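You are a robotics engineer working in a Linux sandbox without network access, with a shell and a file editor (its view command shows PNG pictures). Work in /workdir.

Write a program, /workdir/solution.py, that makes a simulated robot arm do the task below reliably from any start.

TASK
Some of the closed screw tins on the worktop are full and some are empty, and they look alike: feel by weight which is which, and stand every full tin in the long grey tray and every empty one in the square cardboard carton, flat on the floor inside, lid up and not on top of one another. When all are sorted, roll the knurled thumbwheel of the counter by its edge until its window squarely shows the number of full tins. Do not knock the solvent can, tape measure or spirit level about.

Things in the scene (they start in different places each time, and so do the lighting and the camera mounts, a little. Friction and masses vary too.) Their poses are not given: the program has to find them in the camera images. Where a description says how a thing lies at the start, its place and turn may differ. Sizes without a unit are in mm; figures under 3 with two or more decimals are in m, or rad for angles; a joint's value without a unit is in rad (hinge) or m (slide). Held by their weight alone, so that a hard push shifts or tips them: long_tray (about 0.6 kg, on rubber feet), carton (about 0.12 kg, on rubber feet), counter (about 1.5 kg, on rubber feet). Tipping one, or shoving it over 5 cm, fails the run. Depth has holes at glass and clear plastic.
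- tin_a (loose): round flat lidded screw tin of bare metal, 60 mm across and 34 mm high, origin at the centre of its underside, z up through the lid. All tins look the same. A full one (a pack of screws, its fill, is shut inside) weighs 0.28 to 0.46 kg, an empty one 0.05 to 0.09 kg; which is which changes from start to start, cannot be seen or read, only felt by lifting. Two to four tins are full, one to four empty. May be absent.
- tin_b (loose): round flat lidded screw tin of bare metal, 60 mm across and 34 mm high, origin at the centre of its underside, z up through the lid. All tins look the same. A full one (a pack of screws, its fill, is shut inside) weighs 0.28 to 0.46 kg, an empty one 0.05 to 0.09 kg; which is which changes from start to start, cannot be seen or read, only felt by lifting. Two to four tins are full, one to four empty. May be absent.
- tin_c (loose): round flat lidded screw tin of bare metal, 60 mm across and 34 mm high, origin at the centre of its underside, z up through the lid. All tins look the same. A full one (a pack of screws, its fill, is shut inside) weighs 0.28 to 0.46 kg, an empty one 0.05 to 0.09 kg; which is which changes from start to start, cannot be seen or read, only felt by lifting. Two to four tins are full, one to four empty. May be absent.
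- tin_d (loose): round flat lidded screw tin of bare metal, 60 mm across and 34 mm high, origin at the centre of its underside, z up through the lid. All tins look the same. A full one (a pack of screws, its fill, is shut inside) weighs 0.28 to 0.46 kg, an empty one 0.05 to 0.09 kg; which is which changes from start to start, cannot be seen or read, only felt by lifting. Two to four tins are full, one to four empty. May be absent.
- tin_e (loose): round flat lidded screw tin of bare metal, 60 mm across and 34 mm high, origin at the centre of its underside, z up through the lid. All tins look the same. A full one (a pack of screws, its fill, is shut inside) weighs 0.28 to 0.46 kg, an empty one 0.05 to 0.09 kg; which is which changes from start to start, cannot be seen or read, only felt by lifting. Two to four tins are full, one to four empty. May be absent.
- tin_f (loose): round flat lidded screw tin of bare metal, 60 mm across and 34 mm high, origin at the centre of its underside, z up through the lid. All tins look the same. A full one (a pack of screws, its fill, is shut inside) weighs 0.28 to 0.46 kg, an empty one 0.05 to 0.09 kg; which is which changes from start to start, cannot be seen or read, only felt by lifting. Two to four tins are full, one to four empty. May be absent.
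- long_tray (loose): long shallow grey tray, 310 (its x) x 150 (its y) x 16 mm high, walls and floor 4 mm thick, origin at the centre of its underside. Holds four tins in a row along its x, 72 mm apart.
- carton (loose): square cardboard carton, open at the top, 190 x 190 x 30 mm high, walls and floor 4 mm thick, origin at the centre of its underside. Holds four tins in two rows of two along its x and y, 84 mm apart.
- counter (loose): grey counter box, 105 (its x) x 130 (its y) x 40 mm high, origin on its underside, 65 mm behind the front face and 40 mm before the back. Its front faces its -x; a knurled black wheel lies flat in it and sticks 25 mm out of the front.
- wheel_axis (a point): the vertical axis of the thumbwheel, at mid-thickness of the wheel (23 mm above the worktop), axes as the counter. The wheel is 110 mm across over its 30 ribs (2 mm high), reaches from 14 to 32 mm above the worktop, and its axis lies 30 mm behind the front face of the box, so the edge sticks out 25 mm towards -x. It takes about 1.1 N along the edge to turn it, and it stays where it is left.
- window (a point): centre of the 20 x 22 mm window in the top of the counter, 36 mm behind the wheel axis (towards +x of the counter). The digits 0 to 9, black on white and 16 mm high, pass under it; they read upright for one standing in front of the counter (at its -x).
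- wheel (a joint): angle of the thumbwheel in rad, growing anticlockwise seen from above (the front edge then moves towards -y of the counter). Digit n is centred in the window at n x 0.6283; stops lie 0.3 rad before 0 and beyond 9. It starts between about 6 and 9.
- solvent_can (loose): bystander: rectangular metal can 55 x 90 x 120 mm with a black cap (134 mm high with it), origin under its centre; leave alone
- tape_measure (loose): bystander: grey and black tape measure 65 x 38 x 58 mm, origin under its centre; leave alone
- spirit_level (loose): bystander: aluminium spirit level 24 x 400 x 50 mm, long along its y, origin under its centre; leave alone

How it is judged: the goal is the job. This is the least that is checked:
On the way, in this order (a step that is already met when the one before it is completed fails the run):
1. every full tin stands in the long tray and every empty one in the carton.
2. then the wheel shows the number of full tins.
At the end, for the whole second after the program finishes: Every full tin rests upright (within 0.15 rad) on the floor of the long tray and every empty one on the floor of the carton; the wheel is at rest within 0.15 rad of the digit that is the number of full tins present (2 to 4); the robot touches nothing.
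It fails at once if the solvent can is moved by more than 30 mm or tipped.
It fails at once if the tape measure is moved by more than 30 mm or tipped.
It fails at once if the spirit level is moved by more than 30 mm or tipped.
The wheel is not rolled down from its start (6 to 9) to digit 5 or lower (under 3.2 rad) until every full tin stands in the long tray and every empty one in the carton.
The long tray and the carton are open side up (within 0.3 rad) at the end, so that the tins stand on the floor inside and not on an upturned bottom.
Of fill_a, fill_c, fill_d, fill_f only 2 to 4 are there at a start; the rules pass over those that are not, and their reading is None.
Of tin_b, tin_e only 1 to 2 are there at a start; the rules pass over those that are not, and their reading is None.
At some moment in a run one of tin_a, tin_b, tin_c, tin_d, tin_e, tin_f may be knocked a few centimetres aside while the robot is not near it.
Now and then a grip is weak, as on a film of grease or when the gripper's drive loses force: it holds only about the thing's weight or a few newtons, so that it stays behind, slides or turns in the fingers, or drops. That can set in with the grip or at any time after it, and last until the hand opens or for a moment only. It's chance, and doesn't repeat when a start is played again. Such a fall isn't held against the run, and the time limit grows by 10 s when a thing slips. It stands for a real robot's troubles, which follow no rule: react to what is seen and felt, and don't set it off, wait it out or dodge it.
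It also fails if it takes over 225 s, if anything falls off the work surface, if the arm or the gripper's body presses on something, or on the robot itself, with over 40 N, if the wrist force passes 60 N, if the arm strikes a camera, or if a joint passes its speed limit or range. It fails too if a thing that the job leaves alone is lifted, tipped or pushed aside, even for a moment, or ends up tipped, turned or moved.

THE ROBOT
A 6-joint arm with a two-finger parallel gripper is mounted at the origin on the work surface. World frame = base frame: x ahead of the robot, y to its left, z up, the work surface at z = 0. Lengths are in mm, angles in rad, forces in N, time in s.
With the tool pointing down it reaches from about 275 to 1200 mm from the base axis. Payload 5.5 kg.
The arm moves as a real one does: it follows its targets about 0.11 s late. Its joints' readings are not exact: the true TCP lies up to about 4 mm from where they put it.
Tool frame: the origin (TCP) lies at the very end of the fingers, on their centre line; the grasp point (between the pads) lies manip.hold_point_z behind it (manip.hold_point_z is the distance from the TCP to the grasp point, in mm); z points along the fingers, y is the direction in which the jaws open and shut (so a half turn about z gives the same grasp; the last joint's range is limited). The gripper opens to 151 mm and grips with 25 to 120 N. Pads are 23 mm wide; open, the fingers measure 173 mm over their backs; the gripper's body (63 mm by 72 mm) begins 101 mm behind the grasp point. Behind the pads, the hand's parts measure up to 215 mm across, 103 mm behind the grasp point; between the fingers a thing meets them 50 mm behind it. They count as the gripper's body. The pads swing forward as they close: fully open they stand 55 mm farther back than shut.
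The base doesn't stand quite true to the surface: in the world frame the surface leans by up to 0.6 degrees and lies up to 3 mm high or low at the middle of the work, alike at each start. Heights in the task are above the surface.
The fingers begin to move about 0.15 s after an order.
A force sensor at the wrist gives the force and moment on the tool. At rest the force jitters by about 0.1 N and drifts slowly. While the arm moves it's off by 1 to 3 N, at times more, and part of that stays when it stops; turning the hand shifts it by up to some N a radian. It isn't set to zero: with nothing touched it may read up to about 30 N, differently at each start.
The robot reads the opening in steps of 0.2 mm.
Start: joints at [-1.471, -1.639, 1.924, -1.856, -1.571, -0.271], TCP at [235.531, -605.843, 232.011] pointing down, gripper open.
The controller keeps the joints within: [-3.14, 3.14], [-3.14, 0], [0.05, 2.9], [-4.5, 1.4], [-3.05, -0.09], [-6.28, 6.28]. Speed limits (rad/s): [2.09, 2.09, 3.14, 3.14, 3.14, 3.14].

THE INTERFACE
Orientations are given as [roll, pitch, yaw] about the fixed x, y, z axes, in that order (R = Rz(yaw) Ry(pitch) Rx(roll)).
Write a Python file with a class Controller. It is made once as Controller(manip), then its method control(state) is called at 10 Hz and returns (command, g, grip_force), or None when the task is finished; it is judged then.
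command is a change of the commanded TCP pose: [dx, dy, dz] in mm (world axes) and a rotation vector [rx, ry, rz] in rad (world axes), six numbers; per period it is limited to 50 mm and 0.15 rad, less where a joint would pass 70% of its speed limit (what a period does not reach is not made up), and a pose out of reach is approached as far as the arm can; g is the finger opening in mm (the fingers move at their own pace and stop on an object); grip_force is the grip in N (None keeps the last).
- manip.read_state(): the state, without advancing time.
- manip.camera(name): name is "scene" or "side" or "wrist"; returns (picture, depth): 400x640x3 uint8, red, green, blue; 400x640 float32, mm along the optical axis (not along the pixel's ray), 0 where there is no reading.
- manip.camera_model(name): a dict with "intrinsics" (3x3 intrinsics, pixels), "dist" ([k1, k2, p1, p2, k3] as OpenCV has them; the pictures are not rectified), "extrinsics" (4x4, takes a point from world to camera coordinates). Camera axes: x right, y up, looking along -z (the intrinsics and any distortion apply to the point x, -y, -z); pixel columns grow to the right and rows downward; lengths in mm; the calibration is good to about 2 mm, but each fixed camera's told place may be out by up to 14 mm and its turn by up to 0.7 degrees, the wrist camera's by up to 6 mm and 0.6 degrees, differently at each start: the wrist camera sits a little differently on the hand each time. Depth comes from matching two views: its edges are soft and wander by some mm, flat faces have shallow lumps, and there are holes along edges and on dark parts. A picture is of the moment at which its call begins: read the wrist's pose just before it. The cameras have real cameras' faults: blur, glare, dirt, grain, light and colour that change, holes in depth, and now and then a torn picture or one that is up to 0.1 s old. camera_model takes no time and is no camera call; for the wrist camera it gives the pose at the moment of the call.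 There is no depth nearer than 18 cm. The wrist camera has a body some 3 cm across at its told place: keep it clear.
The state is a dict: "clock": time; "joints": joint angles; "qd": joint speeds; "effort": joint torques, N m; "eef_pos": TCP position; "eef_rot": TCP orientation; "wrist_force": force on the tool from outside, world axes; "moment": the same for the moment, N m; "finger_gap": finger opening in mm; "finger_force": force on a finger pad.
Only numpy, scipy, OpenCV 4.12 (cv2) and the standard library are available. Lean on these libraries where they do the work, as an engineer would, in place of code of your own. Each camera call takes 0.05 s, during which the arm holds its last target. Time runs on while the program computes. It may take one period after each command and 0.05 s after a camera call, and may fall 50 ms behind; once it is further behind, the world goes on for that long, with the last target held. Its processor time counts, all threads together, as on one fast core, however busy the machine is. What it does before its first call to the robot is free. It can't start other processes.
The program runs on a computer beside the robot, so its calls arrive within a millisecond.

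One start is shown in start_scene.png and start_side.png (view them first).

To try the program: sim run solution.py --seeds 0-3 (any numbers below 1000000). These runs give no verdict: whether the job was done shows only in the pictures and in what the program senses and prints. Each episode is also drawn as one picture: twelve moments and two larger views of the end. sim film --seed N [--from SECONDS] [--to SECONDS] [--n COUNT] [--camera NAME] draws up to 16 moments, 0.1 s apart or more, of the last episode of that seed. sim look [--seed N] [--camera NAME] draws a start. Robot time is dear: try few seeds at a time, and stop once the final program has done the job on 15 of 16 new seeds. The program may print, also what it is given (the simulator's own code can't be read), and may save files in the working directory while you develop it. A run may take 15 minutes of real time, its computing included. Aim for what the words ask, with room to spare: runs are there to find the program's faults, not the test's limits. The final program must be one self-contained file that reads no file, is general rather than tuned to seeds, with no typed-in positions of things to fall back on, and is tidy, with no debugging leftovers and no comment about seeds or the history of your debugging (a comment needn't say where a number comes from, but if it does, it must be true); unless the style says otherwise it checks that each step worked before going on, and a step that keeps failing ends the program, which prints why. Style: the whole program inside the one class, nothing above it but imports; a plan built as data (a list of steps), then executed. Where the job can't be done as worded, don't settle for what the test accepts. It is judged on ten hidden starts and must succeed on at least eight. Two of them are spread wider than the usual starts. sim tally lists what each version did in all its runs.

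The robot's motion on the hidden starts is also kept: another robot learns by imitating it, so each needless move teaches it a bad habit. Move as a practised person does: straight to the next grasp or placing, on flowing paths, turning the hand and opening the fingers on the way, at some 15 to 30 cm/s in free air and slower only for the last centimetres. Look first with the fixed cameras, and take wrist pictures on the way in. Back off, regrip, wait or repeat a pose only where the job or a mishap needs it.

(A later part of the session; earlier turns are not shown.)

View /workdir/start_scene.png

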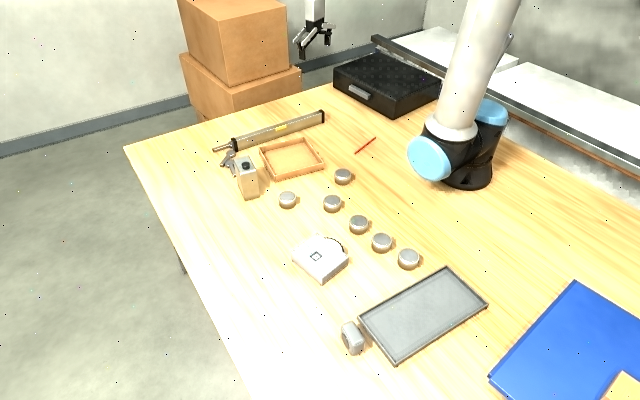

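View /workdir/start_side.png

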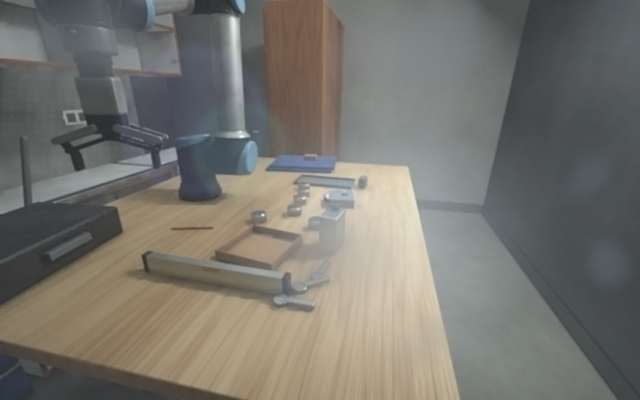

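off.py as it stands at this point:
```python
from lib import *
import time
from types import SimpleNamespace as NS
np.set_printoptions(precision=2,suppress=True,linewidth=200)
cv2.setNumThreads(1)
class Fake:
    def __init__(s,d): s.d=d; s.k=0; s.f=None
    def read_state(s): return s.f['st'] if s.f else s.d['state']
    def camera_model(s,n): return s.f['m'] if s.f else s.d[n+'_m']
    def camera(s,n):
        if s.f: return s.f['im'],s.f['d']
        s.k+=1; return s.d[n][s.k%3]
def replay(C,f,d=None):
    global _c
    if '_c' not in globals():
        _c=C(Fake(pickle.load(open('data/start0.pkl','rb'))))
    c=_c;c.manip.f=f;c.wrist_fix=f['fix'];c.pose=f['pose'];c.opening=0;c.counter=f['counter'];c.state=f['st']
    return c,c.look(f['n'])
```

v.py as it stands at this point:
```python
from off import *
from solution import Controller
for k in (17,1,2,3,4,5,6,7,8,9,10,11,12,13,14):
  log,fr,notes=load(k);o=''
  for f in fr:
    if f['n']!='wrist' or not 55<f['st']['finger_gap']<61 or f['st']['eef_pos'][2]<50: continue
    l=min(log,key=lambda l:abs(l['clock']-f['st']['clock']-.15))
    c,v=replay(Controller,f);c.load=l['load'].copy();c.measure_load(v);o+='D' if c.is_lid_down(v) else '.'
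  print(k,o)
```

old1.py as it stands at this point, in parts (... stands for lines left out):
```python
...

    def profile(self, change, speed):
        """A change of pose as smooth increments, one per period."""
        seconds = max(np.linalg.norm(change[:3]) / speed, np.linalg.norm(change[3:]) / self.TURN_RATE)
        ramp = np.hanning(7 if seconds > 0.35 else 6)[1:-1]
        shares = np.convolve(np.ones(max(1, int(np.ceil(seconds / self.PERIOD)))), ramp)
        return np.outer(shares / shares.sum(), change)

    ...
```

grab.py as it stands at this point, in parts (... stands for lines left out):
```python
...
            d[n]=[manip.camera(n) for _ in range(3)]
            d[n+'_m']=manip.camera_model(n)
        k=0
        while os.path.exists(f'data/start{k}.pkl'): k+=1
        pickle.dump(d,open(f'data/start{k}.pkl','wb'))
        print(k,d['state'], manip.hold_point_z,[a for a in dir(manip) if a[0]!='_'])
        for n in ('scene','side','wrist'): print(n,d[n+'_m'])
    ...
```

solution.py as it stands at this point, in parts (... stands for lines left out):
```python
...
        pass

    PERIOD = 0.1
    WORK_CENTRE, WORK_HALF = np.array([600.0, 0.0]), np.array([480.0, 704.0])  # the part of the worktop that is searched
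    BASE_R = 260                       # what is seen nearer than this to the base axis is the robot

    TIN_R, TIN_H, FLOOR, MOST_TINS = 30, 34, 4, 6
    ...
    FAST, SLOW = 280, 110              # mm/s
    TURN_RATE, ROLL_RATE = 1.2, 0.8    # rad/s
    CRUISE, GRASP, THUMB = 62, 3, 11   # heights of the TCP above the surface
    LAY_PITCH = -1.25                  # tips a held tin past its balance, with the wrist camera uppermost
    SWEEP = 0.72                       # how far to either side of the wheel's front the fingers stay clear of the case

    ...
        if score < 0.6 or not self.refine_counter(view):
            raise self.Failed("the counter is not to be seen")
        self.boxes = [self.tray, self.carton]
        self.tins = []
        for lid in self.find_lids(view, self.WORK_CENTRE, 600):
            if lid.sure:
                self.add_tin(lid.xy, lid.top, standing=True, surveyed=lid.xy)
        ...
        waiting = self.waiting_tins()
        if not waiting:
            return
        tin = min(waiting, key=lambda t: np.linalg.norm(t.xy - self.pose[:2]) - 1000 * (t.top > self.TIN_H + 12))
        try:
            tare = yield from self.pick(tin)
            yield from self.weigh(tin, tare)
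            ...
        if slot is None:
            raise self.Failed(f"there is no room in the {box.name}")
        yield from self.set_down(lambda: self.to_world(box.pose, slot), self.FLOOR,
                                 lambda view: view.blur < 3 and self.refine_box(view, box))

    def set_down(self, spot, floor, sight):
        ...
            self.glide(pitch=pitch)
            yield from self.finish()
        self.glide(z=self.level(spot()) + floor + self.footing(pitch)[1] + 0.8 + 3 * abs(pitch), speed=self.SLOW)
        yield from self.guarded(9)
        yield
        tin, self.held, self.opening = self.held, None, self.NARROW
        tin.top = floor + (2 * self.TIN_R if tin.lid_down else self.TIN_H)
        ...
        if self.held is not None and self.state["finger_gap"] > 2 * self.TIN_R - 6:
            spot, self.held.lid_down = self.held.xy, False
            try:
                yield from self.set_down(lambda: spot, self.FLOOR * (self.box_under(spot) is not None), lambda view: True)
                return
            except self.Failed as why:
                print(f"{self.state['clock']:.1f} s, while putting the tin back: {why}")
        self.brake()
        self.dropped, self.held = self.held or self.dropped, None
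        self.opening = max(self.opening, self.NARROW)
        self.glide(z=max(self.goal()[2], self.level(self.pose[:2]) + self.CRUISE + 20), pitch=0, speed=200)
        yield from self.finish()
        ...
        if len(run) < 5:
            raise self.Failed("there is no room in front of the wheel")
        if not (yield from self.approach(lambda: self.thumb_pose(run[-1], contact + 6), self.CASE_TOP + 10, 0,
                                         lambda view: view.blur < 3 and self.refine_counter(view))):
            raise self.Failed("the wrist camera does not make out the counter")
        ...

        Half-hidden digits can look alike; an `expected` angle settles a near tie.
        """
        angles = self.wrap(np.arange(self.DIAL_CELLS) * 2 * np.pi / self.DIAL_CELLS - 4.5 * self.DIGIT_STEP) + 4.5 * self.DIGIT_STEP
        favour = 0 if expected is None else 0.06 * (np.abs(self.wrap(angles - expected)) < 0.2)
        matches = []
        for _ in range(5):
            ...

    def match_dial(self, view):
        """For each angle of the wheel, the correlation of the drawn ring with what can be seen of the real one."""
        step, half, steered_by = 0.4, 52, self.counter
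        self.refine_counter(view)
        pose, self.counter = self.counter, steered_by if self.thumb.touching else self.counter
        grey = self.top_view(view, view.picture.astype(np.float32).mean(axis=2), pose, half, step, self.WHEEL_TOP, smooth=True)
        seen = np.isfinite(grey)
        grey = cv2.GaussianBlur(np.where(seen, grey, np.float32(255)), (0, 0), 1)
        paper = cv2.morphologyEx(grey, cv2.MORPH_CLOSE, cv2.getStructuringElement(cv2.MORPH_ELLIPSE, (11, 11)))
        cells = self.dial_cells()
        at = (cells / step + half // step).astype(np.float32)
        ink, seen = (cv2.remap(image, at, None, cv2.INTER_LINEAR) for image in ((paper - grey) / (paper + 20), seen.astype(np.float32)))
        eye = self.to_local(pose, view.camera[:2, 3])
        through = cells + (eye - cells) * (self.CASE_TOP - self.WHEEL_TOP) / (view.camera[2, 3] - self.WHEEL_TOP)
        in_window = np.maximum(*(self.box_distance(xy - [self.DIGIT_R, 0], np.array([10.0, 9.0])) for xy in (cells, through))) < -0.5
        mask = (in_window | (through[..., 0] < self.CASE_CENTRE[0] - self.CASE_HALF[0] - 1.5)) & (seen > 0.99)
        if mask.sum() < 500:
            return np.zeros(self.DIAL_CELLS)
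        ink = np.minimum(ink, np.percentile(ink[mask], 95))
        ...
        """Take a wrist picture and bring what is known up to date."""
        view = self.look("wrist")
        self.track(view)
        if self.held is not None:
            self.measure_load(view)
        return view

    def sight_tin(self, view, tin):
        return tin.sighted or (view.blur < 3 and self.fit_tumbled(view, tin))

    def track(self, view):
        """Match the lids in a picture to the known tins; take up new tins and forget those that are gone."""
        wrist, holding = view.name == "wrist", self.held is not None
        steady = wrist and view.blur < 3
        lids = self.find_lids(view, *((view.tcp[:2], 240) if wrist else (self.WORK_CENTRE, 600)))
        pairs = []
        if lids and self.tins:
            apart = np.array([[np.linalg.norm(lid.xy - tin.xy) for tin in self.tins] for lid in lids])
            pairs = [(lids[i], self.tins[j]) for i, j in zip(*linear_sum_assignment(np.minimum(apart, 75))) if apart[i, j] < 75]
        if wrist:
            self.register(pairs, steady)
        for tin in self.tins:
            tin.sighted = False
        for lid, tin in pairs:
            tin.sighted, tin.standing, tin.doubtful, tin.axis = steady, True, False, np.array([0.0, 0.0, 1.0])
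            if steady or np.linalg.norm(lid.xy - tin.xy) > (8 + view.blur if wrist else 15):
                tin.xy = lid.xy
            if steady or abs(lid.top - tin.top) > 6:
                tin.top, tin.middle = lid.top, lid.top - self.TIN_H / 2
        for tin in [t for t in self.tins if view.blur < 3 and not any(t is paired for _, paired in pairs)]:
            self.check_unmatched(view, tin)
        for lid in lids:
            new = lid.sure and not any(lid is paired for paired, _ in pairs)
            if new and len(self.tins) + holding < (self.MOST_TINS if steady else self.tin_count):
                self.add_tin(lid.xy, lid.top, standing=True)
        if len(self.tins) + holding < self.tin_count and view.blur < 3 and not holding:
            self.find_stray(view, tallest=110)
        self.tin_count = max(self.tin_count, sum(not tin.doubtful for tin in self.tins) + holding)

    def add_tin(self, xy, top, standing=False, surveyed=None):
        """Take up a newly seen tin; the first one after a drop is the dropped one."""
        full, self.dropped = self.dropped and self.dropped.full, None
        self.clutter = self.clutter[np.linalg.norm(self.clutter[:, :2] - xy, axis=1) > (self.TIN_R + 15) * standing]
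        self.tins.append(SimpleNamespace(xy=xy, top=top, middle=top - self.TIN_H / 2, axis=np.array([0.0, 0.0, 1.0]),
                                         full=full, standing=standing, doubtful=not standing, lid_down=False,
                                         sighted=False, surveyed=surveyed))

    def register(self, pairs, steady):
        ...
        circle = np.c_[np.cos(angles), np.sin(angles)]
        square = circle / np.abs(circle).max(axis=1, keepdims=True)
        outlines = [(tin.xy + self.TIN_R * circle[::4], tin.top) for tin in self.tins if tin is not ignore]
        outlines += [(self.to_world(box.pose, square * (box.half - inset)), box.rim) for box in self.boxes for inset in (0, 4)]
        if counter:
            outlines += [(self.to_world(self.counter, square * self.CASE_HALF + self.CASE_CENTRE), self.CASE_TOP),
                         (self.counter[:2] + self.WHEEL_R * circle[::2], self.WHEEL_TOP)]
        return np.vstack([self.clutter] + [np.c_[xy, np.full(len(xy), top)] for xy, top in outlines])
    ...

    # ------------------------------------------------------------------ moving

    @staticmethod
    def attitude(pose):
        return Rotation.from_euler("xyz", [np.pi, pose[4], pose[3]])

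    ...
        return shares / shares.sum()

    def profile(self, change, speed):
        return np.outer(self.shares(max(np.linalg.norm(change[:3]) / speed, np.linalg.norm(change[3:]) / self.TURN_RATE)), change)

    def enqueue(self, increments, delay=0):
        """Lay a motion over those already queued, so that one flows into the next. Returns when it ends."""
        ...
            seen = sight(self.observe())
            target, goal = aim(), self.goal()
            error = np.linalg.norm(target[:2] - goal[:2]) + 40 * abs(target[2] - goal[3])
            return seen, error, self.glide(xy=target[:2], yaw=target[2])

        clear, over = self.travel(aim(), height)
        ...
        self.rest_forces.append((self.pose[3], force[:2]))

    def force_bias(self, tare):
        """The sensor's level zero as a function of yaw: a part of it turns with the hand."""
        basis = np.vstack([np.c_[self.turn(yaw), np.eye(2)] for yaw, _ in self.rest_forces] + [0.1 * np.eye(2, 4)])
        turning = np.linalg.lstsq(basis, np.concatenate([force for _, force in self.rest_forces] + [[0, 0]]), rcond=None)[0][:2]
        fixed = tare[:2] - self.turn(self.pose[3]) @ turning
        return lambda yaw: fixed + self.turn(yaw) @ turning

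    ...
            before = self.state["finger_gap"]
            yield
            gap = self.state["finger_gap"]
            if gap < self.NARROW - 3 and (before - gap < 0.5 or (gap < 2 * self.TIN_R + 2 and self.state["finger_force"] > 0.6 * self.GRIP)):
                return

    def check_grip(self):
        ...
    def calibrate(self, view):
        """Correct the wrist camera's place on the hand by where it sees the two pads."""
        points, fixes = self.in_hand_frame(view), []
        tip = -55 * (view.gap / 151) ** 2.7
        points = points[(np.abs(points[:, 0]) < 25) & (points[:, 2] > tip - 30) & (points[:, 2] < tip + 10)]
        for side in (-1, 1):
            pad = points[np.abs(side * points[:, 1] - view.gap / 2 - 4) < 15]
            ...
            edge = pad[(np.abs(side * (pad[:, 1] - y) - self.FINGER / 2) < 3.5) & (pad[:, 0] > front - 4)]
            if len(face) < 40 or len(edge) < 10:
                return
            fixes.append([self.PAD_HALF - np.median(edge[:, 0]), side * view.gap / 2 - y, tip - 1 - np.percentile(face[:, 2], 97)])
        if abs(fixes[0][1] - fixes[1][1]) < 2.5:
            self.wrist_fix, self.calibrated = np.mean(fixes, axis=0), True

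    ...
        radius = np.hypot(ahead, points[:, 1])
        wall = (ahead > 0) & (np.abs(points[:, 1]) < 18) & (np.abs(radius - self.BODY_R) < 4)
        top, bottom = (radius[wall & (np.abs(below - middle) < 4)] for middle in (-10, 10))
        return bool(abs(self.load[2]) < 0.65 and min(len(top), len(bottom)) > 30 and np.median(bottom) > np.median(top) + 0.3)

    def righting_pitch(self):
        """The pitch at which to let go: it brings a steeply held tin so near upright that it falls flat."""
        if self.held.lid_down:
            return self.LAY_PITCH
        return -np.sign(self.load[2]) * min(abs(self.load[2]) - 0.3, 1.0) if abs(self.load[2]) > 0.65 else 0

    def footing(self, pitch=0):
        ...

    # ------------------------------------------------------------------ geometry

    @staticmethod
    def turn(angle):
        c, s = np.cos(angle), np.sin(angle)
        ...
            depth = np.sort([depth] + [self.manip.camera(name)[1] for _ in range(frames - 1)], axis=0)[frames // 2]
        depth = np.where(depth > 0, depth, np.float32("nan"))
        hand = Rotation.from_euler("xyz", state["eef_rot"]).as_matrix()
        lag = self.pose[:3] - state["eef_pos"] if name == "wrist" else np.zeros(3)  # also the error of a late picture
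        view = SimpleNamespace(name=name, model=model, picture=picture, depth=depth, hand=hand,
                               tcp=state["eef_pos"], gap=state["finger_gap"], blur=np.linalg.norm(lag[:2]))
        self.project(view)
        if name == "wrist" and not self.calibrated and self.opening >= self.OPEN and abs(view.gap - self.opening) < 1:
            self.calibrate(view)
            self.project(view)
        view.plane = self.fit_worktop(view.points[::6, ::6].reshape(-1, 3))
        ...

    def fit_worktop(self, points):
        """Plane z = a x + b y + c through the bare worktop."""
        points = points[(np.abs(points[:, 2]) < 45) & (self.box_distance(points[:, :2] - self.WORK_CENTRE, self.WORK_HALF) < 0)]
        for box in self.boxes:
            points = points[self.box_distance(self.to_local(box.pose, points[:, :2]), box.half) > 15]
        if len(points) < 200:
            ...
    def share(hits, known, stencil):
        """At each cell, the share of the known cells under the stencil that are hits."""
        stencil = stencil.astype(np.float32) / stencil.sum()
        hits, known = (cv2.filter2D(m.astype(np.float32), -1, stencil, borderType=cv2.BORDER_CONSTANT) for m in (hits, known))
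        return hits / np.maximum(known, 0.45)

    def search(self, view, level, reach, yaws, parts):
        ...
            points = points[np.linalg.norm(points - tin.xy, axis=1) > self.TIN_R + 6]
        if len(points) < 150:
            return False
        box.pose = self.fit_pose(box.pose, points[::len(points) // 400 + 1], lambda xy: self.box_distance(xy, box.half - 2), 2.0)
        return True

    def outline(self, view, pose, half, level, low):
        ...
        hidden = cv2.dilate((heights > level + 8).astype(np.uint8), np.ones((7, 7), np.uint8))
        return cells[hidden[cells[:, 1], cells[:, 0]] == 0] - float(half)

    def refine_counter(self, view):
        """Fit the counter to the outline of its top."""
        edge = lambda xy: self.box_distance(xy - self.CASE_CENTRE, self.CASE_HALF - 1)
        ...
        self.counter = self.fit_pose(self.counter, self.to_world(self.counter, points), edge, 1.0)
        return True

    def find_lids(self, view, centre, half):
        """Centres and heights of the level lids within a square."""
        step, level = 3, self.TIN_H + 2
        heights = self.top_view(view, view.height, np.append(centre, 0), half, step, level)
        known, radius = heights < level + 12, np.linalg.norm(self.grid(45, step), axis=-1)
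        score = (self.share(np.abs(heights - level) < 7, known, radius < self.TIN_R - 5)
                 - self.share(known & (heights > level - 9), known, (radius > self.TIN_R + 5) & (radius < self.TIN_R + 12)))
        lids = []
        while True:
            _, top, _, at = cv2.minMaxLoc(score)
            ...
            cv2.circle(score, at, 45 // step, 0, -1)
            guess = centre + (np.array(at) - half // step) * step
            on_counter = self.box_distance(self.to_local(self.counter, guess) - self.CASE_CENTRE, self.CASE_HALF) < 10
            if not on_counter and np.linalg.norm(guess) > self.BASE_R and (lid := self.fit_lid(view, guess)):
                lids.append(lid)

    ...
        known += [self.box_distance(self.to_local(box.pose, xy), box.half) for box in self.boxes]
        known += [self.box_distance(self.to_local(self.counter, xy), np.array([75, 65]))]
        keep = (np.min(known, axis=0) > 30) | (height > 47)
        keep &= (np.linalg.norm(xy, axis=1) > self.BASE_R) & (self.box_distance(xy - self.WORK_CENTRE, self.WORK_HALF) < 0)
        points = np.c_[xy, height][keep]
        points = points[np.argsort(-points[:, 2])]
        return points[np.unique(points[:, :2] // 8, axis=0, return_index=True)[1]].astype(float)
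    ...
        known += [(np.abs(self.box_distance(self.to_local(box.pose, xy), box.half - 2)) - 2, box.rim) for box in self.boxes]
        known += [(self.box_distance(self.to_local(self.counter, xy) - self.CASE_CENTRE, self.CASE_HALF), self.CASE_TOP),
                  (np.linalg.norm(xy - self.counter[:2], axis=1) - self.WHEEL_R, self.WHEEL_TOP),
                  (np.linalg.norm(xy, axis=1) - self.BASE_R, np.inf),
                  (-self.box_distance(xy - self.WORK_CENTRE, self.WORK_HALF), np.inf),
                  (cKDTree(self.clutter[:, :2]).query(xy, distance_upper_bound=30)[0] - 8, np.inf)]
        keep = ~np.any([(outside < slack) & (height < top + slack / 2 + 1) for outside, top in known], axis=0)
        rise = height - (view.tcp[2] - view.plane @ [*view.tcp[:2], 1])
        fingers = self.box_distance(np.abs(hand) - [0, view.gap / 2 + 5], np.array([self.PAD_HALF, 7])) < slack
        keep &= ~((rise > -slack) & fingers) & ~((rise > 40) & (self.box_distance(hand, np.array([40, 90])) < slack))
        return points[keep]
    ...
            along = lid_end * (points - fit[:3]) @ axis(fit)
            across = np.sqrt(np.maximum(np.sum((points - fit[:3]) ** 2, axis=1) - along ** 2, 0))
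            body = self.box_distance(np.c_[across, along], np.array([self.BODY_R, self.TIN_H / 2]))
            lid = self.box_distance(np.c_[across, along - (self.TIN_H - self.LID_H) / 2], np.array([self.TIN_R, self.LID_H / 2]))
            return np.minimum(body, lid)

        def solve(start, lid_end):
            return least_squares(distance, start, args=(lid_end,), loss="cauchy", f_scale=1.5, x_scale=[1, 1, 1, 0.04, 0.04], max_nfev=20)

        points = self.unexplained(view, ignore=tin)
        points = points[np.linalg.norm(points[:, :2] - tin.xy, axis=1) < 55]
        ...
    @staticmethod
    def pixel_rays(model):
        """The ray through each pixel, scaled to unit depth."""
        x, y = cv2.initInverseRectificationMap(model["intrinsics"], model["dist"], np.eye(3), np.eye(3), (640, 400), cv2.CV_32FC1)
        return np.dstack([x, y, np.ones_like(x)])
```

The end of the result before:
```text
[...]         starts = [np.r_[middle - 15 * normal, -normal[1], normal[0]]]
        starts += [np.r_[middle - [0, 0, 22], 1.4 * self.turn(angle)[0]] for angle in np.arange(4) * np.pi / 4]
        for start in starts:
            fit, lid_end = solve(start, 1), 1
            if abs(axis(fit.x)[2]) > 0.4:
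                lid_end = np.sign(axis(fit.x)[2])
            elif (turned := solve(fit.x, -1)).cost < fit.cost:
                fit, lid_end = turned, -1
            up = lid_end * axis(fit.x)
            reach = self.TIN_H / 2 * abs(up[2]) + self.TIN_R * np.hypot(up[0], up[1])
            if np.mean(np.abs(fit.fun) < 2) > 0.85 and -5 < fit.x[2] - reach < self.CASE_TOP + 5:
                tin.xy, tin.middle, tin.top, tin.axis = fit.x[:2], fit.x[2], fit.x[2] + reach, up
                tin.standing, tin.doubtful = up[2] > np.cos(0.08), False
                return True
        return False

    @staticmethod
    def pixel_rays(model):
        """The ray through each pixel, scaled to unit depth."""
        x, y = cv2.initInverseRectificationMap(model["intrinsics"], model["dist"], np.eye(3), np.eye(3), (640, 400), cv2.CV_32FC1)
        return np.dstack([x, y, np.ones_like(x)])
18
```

```bash
cd /workdir; python3 - <<'E'
s=open('solution.py').read()
def rep(a,b,n=1):
    global s
    assert s.count(a)==n,(a,s.count(a)); s=s.replace(a,b)
def between(a,b,new):
    global s
    i=s.index(a);j=s.index(b,i);s=s[:i]+new+s[j:]
rep("            return seen, error, self.glide(xy=target[:2], yaw=target[2])","            end = self.travel(target, height)[1] if error > 20 else self.glide(xy=target[:2], yaw=target[2])\n            return seen, error, end")
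between("    def track(self, view):","    def add_tin",'''    def track(self, view):
        """Match the lids in a picture to the known tins; take up new tins and forget those that are gone."""
        wrist = view.name == "wrist"
        exact = wrist and view.steady
        lids = self.find_lids(view, *((view.tcp[:2], 240) if wrist else (self.WORK_CENTRE, 600)))
        pairs = []
        if lids and self.tins:
            apart = np.array([[min(np.linalg.norm(lid.xy - tin.xy), 75) for tin in self.tins] for lid in lids])
            pairs = [(lids[i], self.tins[j]) for i, j in zip(*linear_sum_assignment(apart)) if apart[i, j] < 75]
        if wrist:
            self.register(pairs, view.steady)
        for tin in self.tins:
            tin.sighted = False
        for lid, tin in pairs:
            tin.sighted, tin.standing, tin.doubtful, tin.axis = exact, True, False, np.array([0.0, 0.0, 1.0])
            if exact or np.linalg.norm(lid.xy - tin.xy) > (8 + view.blur if wrist else 15):
                tin.xy = lid.xy
            if exact or abs(lid.top - tin.top) > 6:
                tin.top, tin.middle = lid.top, lid.top - self.TIN_H / 2
        if not view.steady:
            return
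        for tin in [t for t in self.tins if not any(t is paired for _, paired in pairs)]:
            self.check_unmatched(view, tin)
        if self.held is None:
            for lid in lids:
                new = lid.sure and not any(lid is paired for paired, _ in pairs)
                if new and len(self.tins) < (self.MOST_TINS if exact else self.tin_count):
                    self.add_tin(lid.xy, lid.top, standing=True)
            if len(self.tins) < self.tin_count:
                self.find_stray(view, tallest=110)
        self.tin_count = max(self.tin_count, sum(tin.full is not None for tin in self.tins))

''')
rep('''        self.dropped, self.held = self.held or self.dropped, None
''','''        if self.held is not None:
            self.dropped, self.held = self.held, None
            self.tin_count = max(self.tin_count, sum(not tin.doubtful for tin in self.tins) + 1)
''')
rep('''        self.clutter = self.clutter[np.linalg.norm(self.clutter[:, :2] - xy, axis=1) > (self.TIN_R + 15) * standing]
''','''        if standing:
            self.clutter = self.clutter[np.linalg.norm(self.clutter[:, :2] - xy, axis=1) > self.TIN_R + 15]
''')
rep('''        """Take up a newly seen tin; the first one after a drop is the dropped one."""
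''','''        """Take up a newly seen tin; the first one after a drop is the dropped one.

        A tin is `standing` once its lid has been seen level, `doubtful` while it is no more than a lump, and
        `sighted` if the last picture placed it exactly. `surveyed` is where the survey saw it, until it is moved.
        """
''')
rep('''        lag = self.pose[:3] - state["eef_pos"] if name == "wrist" else np.zeros(3)  # also the error of a late picture
        view = SimpleNamespace(name=name, model=model, picture=picture, depth=depth, hand=hand,
                               tcp=state["eef_pos"], gap=state["finger_gap"], blur=np.linalg.norm(lag[:2]))
        self.project(view)
        if name == "wrist" and not self.calibrated and self.opening >= self.OPEN and abs(view.gap - self.opening) < 1:
''','''        # A picture may be one period old, and is then out by about as much as the arm lags.
        lag = self.pose[:3] - state["eef_pos"] if name == "wrist" else np.zeros(3)
        blur = np.linalg.norm(lag[:2])
        view = SimpleNamespace(name=name, model=model, picture=picture, depth=depth, hand=hand,
                               tcp=state["eef_pos"], gap=state["finger_gap"], blur=blur, steady=blur < 3)
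        self.project(view)
        if name == "wrist" and not self.calibrated and self.opening >= self.OPEN and abs(view.gap - self.opening) < 1:
''')
s=s.replace("view.blur < 3","view.steady")
rep('''        step, half, steered_by = 0.4, 52, self.counter
        self.refine_counter(view)
        pose, self.counter = self.counter, steered_by if self.thumb.touching else self.counter
        grey = self.top_view(view, view.picture.astype(np.float32).mean(axis=2), pose, half, step, self.WHEEL_TOP, smooth=True)
''','''        step, half, pose = 0.4, 52, self.fit_counter(view)
        if pose is None:
            pose = self.counter
        elif not self.thumb.touching:  # under the fingers, the axis they turn about must not jump
            self.counter = pose
        grey = view.picture.astype(np.float32).mean(axis=2)
        grey = self.top_view(view, grey, pose, half, step, self.WHEEL_TOP, smooth=True)
''')
rep('''        ink, seen = (cv2.remap(image, at, None, cv2.INTER_LINEAR) for image in ((paper - grey) / (paper + 20), seen.astype(np.float32)))
''','''        ink = cv2.remap((paper - grey) / (paper + 20), at, None, cv2.INTER_LINEAR)
        seen = cv2.remap(seen.astype(np.float32), at, None, cv2.INTER_LINEAR)
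''')
rep('''        in_window = np.maximum(*(self.box_distance(xy - [self.DIGIT_R, 0], np.array([10.0, 9.0])) for xy in (cells, through))) < -0.5
        mask = (in_window | (through[..., 0] < self.CASE_CENTRE[0] - self.CASE_HALF[0] - 1.5)) & (seen > 0.99)
''','''        in_window = np.all([self.box_distance(xy - [self.DIGIT_R, 0], [9.5, 8.5]) < 0 for xy in (cells, through)], axis=0)
        in_front = through[..., 0] < self.CASE_CENTRE[0] - self.CASE_HALF[0] - 1.5
        mask = (in_window | in_front) & (seen > 0.99)
''')
between("    def refine_counter(self","    def find_lids",'''    def fit_counter(self, view):
        """The counter's pose from the outline of its top; None if too little of that shows."""
        edge = lambda xy: self.box_distance(xy - self.CASE_CENTRE, self.CASE_HALF - 1)
        points = self.outline(view, self.counter, 110, self.CASE_TOP, self.CASE_TOP - 4)
        points = self.to_world(self.counter, points[np.abs(edge(points)) < 15])
        return self.fit_pose(self.counter, points, edge, 1.0) if len(points) >= 200 else None

    def refine_counter(self, view):
        pose = self.fit_counter(view)
        if pose is not None:
            self.counter = pose
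        return pose is not None

''')
rep("The sensor's level zero as a function of yaw: a part of it turns with the hand.","The sensor's zero in x and y as a function of yaw: a part of it turns with the hand.")
rep('''        turning = np.linalg.lstsq(basis, np.concatenate([force for _, force in self.rest_forces] + [[0, 0]]), rcond=None)[0][:2]
''','''        forces = np.concatenate([force for _, force in self.rest_forces] + [[0, 0]])
        turning = np.linalg.lstsq(basis, forces, rcond=None)[0][:2]
''')
rep('''            if gap < self.NARROW - 3 and (before - gap < 0.5 or (gap < 2 * self.TIN_R + 2 and self.state["finger_force"] > 0.6 * self.GRIP)):
''','''            gripping = gap < 2 * self.TIN_R + 2 and self.state["finger_force"] > 0.6 * self.GRIP
            if gripping or (gap < self.NARROW - 3 and before - gap < 0.5):
''')
rep('''        return np.outer(self.shares(max(np.linalg.norm(change[:3]) / speed, np.linalg.norm(change[3:]) / self.TURN_RATE)), change)
''','''        seconds = max(np.linalg.norm(change[:3]) / speed, np.linalg.norm(change[3:]) / self.TURN_RATE)
        return np.outer(self.shares(seconds), change)
''')
rep('''        angles = self.wrap(np.arange(self.DIAL_CELLS) * 2 * np.pi / self.DIAL_CELLS - 4.5 * self.DIGIT_STEP) + 4.5 * self.DIGIT_STEP
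''','''        midway = 4.5 * self.DIGIT_STEP
        angles = midway + self.wrap(np.arange(self.DIAL_CELLS) * 2 * np.pi / self.DIAL_CELLS - midway)
''')
rep('''            fixes.append([self.PAD_HALF - np.median(edge[:, 0]), side * view.gap / 2 - y, tip - 1 - np.percentile(face[:, 2], 97)])
''','''            seen_at = [np.median(edge[:, 0]), y, np.percentile(face[:, 2], 97) + 1]
            fixes.append(np.array([self.PAD_HALF, side * view.gap / 2, tip]) - seen_at)
''')
rep("        tip = -55 * (view.gap / 151) ** 2.7\n","        tip = -55 * (view.gap / 151) ** 2.7  # the pads swing back as they open\n")
rep('''        points = points[(np.abs(points[:, 2]) < 45) & (self.box_distance(points[:, :2] - self.WORK_CENTRE, self.WORK_HALF) < 0)]
''','''        points = points[(np.abs(points[:, 2]) < 45) & self.in_work_area(points[:, :2])]
''')
rep('''        keep &= (np.linalg.norm(xy, axis=1) > self.BASE_R) & (self.box_distance(xy - self.WORK_CENTRE, self.WORK_HALF) < 0)
''','''        keep &= self.in_work_area(xy)
''')
rep('''                  (np.linalg.norm(xy, axis=1) - self.BASE_R, np.inf),
                  (-self.box_distance(xy - self.WORK_CENTRE, self.WORK_HALF), np.inf),
''','')
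rep("        keep = ~np.any([(outside < slack) & (height < top + slack / 2 + 1) for outside, top in known], axis=0)\n","        keep = ~np.any([(outside < slack) & (height < top + slack / 2 + 1) for outside, top in known], axis=0)\n        keep &= self.in_work_area(xy)\n")
rep("np.linalg.norm(guess) > self.BASE_R and (lid","self.in_work_area(guess) and (lid")
rep('''    @staticmethod
    def grid(half''','''    def in_work_area(self, xy):
        return (self.box_distance(xy - self.WORK_CENTRE, self.WORK_HALF) < 0) & (np.linalg.norm(xy, axis=-1) > self.BASE_R)

    @staticmethod
    def grid(half''')
rep('''        hits, known = (cv2.filter2D(m.astype(np.float32), -1, stencil, borderType=cv2.BORDER_CONSTANT) for m in (hits, known))
''','''        hits, known = (cv2.filter2D(mask.astype(np.float32), -1, stencil, borderType=cv2.BORDER_CONSTANT)
                       for mask in (hits, known))
''')
rep('''        score = (self.share(np.abs(heights - level) < 7, known, radius < self.TIN_R - 5)
                 - self.share(known & (heights > level - 9), known, (radius > self.TIN_R + 5) & (radius < self.TIN_R + 12)))
''','''        disc, ring = radius < self.TIN_R - 5, (radius > self.TIN_R + 5) & (radius < self.TIN_R + 12)
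        score = (self.share(np.abs(heights - level) < 7, known, disc)
                 - self.share(known & (heights > level - 9), known, ring))
''')
rep('''            lid = self.box_distance(np.c_[across, along - (self.TIN_H - self.LID_H) / 2], np.array([self.TIN_R, self.LID_H / 2]))
''','''            lid = self.box_distance(np.c_[across, along - (self.TIN_H - self.LID_H) / 2], [self.TIN_R, self.LID_H / 2])
''')
rep('''args=(lid_end,), loss="cauchy", f_scale=1.5, x_scale=[1, 1, 1, 0.04, 0.04], max_nfev=20)''','''args=(lid_end,), loss="cauchy", f_scale=1.5,
                                 x_scale=[1, 1, 1, 0.04, 0.04], max_nfev=20)''')
rep('''model["dist"], np.eye(3), np.eye(3), (640, 400), cv2.CV_32FC1)''','''model["dist"], np.eye(3), np.eye(3),
                                               (640, 400), cv2.CV_32FC1)''')
rep('''        box.pose = self.fit_pose(box.pose, points[::len(points) // 400 + 1], lambda xy: self.box_distance(xy, box.half - 2), 2.0)
''','''        points = points[::len(points) // 400 + 1]
        box.pose = self.fit_pose(box.pose, points, lambda xy: self.box_distance(xy, box.half - 2), 2.0)
''')
rep('''        outlines += [(self.to_world(box.pose, square * (box.half - inset)), box.rim) for box in self.boxes for inset in (0, 4)]
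''','''        outlines += [(self.to_world(box.pose, square * (box.half - inset)), box.rim)
                     for box in self.boxes for inset in (0, 4)]
''')
rep('''        return bool(abs(self.load[2]) < 0.65 and min(len(top), len(bottom)) > 30 and np.median(bottom) > np.median(top) + 0.3)
''','''        if abs(self.load[2]) > self.STEEP or min(len(top), len(bottom)) <= 30:
            return False
        return np.median(bottom) > np.median(top) + 0.3
''')
rep("if abs(self.load[2]) > 0.65 else 0","if abs(self.load[2]) > self.STEEP else 0")
rep("    LAY_PITCH = -1.25 ","    STEEP = 0.65                       # a tin let go at less tilt than this falls flat\n    LAY_PITCH = -1.25 ")
rep('''                yield from self.set_down(lambda: spot, self.FLOOR * (self.box_under(spot) is not None), lambda view: True)
''','''                floor = 0 if self.box_under(spot) is None else self.FLOOR
                yield from self.set_down(lambda: spot, floor, lambda view: True)
''')
rep("        yield from self.guarded(9)\n","        yield from self.guarded(9)  # a tin that lands early is let go there\n")
rep('''        tin = min(waiting, key=lambda t: np.linalg.norm(t.xy - self.pose[:2]) - 1000 * (t.top > self.TIN_H + 12))
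''','''        tumbled = [tin for tin in waiting if tin.top > self.TIN_H + 12]  # it may be lying on another
        tin = min(tumbled or waiting, key=lambda t: np.linalg.norm(t.xy - self.pose[:2]))
''')
rep('''    WORK_CENTRE, WORK_HALF = np.array([600.0, 0.0]), np.array([480.0, 704.0])  # the part of the worktop that is searched
''','''    WORK_CENTRE, WORK_HALF = np.array([600.0, 0.0]), np.array([480.0, 704.0])  # the area that is searched
''')
rep('''        self.tins = []
        for lid in self.find_lids''','''        self.tins = []
        for lid in self.find_lids''')
open('solution.py','w').write(s)
E
awk 'length>125' solution.py; wc -l solution.py
cat > v.py <<'E'
from off import *
from solution import Controller
for k in range(8):
    d=pickle.load(open(f'data/start{k}.pkl','rb'));t=time.time();c=Controller(Fake(d));list(c.survey())
    print(k,len(c.tins),c.tray.pose,c.counter,c.wrist_fix)
E
python3 v.py; sim run solution.py --seeds 100-107
```

```text
            astray = [tin for tin in inside if np.linalg.norm(box.slots - self.to_local(box.pose, tin.xy), axis=1).min() > 12]
1206 solution.py
0 5 [352.09 355.16  -0.15] [558.28 171.93   0.11] [ 1.5  -2.43  1.69]
1 5 [429.98 405.66   0.14] [646.17 -77.45  -0.16] [0.52 3.2  1.55]
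2 6 [369.69 382.16  -0.12] [649.18 167.52   0.19] [ 2.8  -1.79  0.3 ]
3 6 [542.67 371.26   0.03] [662.91   0.34  -0.14] [-1.64 -1.03  2.03]
4 5 [491.37 364.77  -0.12] [652.76  -0.5   -0.32] [-2.39 -0.98 -4.3 ]
5 6 [557.21 398.54  -0.06] [540.59  48.91   0.01] [-5.4  -2.25 -2.51]
6 5 [387.39 352.87  -0.03] [695.89 -73.06   0.53] [-0.79 -2.58  3.63]
7 5 [487.05 303.88  -0.09] [620.7  110.27   0.07] [-1.24  0.68  1.7 ]
seed 100: ran (58.45 s, 0.4 s of it while the program computed)
  peaks (forces smoothed over 0.04 s; joint_speed as a share of its limit): {'wrist_N': 8.25, 'joint_speed': 0.4}
  printed:
    5.6 s: a tin of 3.77 N, full
    12.9 s: a tin of 3.89 N, full
    19.4 s: a tin of 1.10 N, empty
    26.9 s: a tin of 4.15 N, full
    34.2 s: a tin of 0.73 N, empty
    41.5 s: a tin of 0.89 N, empty
    47.7 s: the counter shows 7.02 and is to show 3
    56.2 s: the counter shows 3.02
    Done.
seed 101: ran (70.29 s, 0.64 s of it while the program computed)
  peaks (forces smoothed over 0.04 s; joint_speed as a share of its limit): {'wrist_N': 32.75, 'joint_speed': 0.41}
  printed:
    5.8 s: a tin of 4.58 N, full
    13.6 s: a tin of 0.81 N, empty
    21.4 s: a tin of 3.78 N, full
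    29.4 s: a tin of 0.65 N, empty
    36.9 s: a tin of 3.60 N, full
    48.5 s: a tin of 0.80 N, empty
    57.0 s: the counter shows 7.95 and is to show 3
    68.0 s: the counter shows 3.05
    Done.
seed 102: ran (62.93 s, 0.33 s of it while the program computed)
  peaks (forces smoothed over 0.04 s; joint_speed as a share of its limit): {'wrist_N': 9.37, 'joint_speed': 0.42}
  printed:
    5.2 s: a tin of 0.71 N, empty
    11.7 s: a tin of 0.74 N, empty
    18.5 s: a tin of 4.19 N, full
    26.3 s: a tin of 0.97 N, empty
    34.6 s: a tin of 3.07 N, full
    42.3 s: a tin of 3.61 N, full
    49.4 s: the counter shows 8.03 and is to show 3
    60.6 s: the counter shows 3.03
    Done.
seed 103: ran (50.12 s, 0.57 s of it while the program computed)
  peaks (forces smoothed over 0.04 s; joint_speed as a share of its limit): {'wrist_N': 9.15, 'joint_speed': 0.44}
  printed:
    5.6 s: a tin of 0.73 N, empty
    11.7 s: a tin of 0.84 N, empty
    18.4 s: a tin of 0.42 N, empty
    25.8 s: a tin of 3.26 N, full
    32.8 s: a tin of 4.33 N, full
    38.7 s: the counter shows 6.37 and is to show 2
    47.8 s: the counter shows 2.00
    Done.
seed 104: ran (54.16 s, 0.46 s of it while the program computed)
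  peaks (forces smoothed over 0.04 s; joint_speed as a share of its limit): {'wrist_N': 9.56, 'joint_speed': 0.48}
  printed:
    5.8 s: a tin of 4.05 N, full
    13.7 s: a tin of 4.28 N, full
    20.8 s: a tin of 0.43 N, empty
    28.7 s: a tin of 0.83 N, empty
    36.6 s: a tin of 4.21 N, full
    43.0 s: the counter shows 7.27 and is to show 3
    51.9 s: the counter shows 3.03
    Done.
seed 105: ran (50.95 s, 0.4 s of it while the program computed)
  peaks (forces smoothed over 0.04 s; joint_speed as a share of its limit): {'wrist_N': 9.05, 'joint_speed': 0.4}
  printed:
    6.2 s: a tin of 3.67 N, full
    13.8 s: a tin of 3.24 N, full
    20.4 s: a tin of 4.04 N, full
    27.3 s: a tin of 0.73 N, empty
    34.0 s: a tin of 3.33 N, full
    41.9 s: the counter shows 6.90 and is to show 4
    48.6 s: the counter shows 4.03
    Done.
seed 106: ran (56.25 s, 0.45 s of it while the program computed)
  peaks (forces smoothed over 0.04 s; joint_speed as a share of its limit): {'wrist_N': 9.92, 'joint_speed': 0.39}
  printed:
    6.0 s: a tin of 0.61 N, empty
    12.1 s: a tin of 4.14 N, full
    19.6 s: a tin of 4.15 N, full
    25.9 s: a tin of 4.06 N, full
    32.5 s: a tin of 4.00 N, full
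    40.1 s: a tin of 1.05 N, empty
    46.6 s: the counter shows 7.55 and is to show 4
    54.0 s: the counter shows 4.03
    Done.
seed 107: ran (62.4 s, 0.4 s of it while the program computed)
  peaks (forces smoothed over 0.04 s; joint_speed as a share of its limit): {'wrist_N': 10.15, 'joint_speed': 0.5}
  printed:
    6.3 s: a tin of 3.97 N, full
    13.9 s: a tin of 3.33 N, full
    20.6 s: a tin of 3.98 N, full
    28.2 s: a tin of 1.22 N, empty
    34.9 s: a tin of 0.70 N, empty
    41.8 s: a tin of 3.33 N, full
    48.5 s: the counter shows 8.75 and is to show 4
    60.1 s: the counter shows 4.00
    Done.
seed 100 drawn, picture: /workdir/pics/film_42_100.png
seed 101 drawn, picture: /workdir/pics/film_42_101.png
seed 102 drawn, picture: /workdir/pics/film_42_102.png
seed 103 drawn, picture: /workdir/pics/film_42_103.png
seed 104 drawn, picture: /workdir/pics/film_42_104.png
seed 105 drawn, picture: /workdir/pics/film_42_105.png
seed 106 drawn, picture: /workdir/pics/film_42_106.png
seed 107 drawn, picture: /workdir/pics/film_42_107.png
8 run
```

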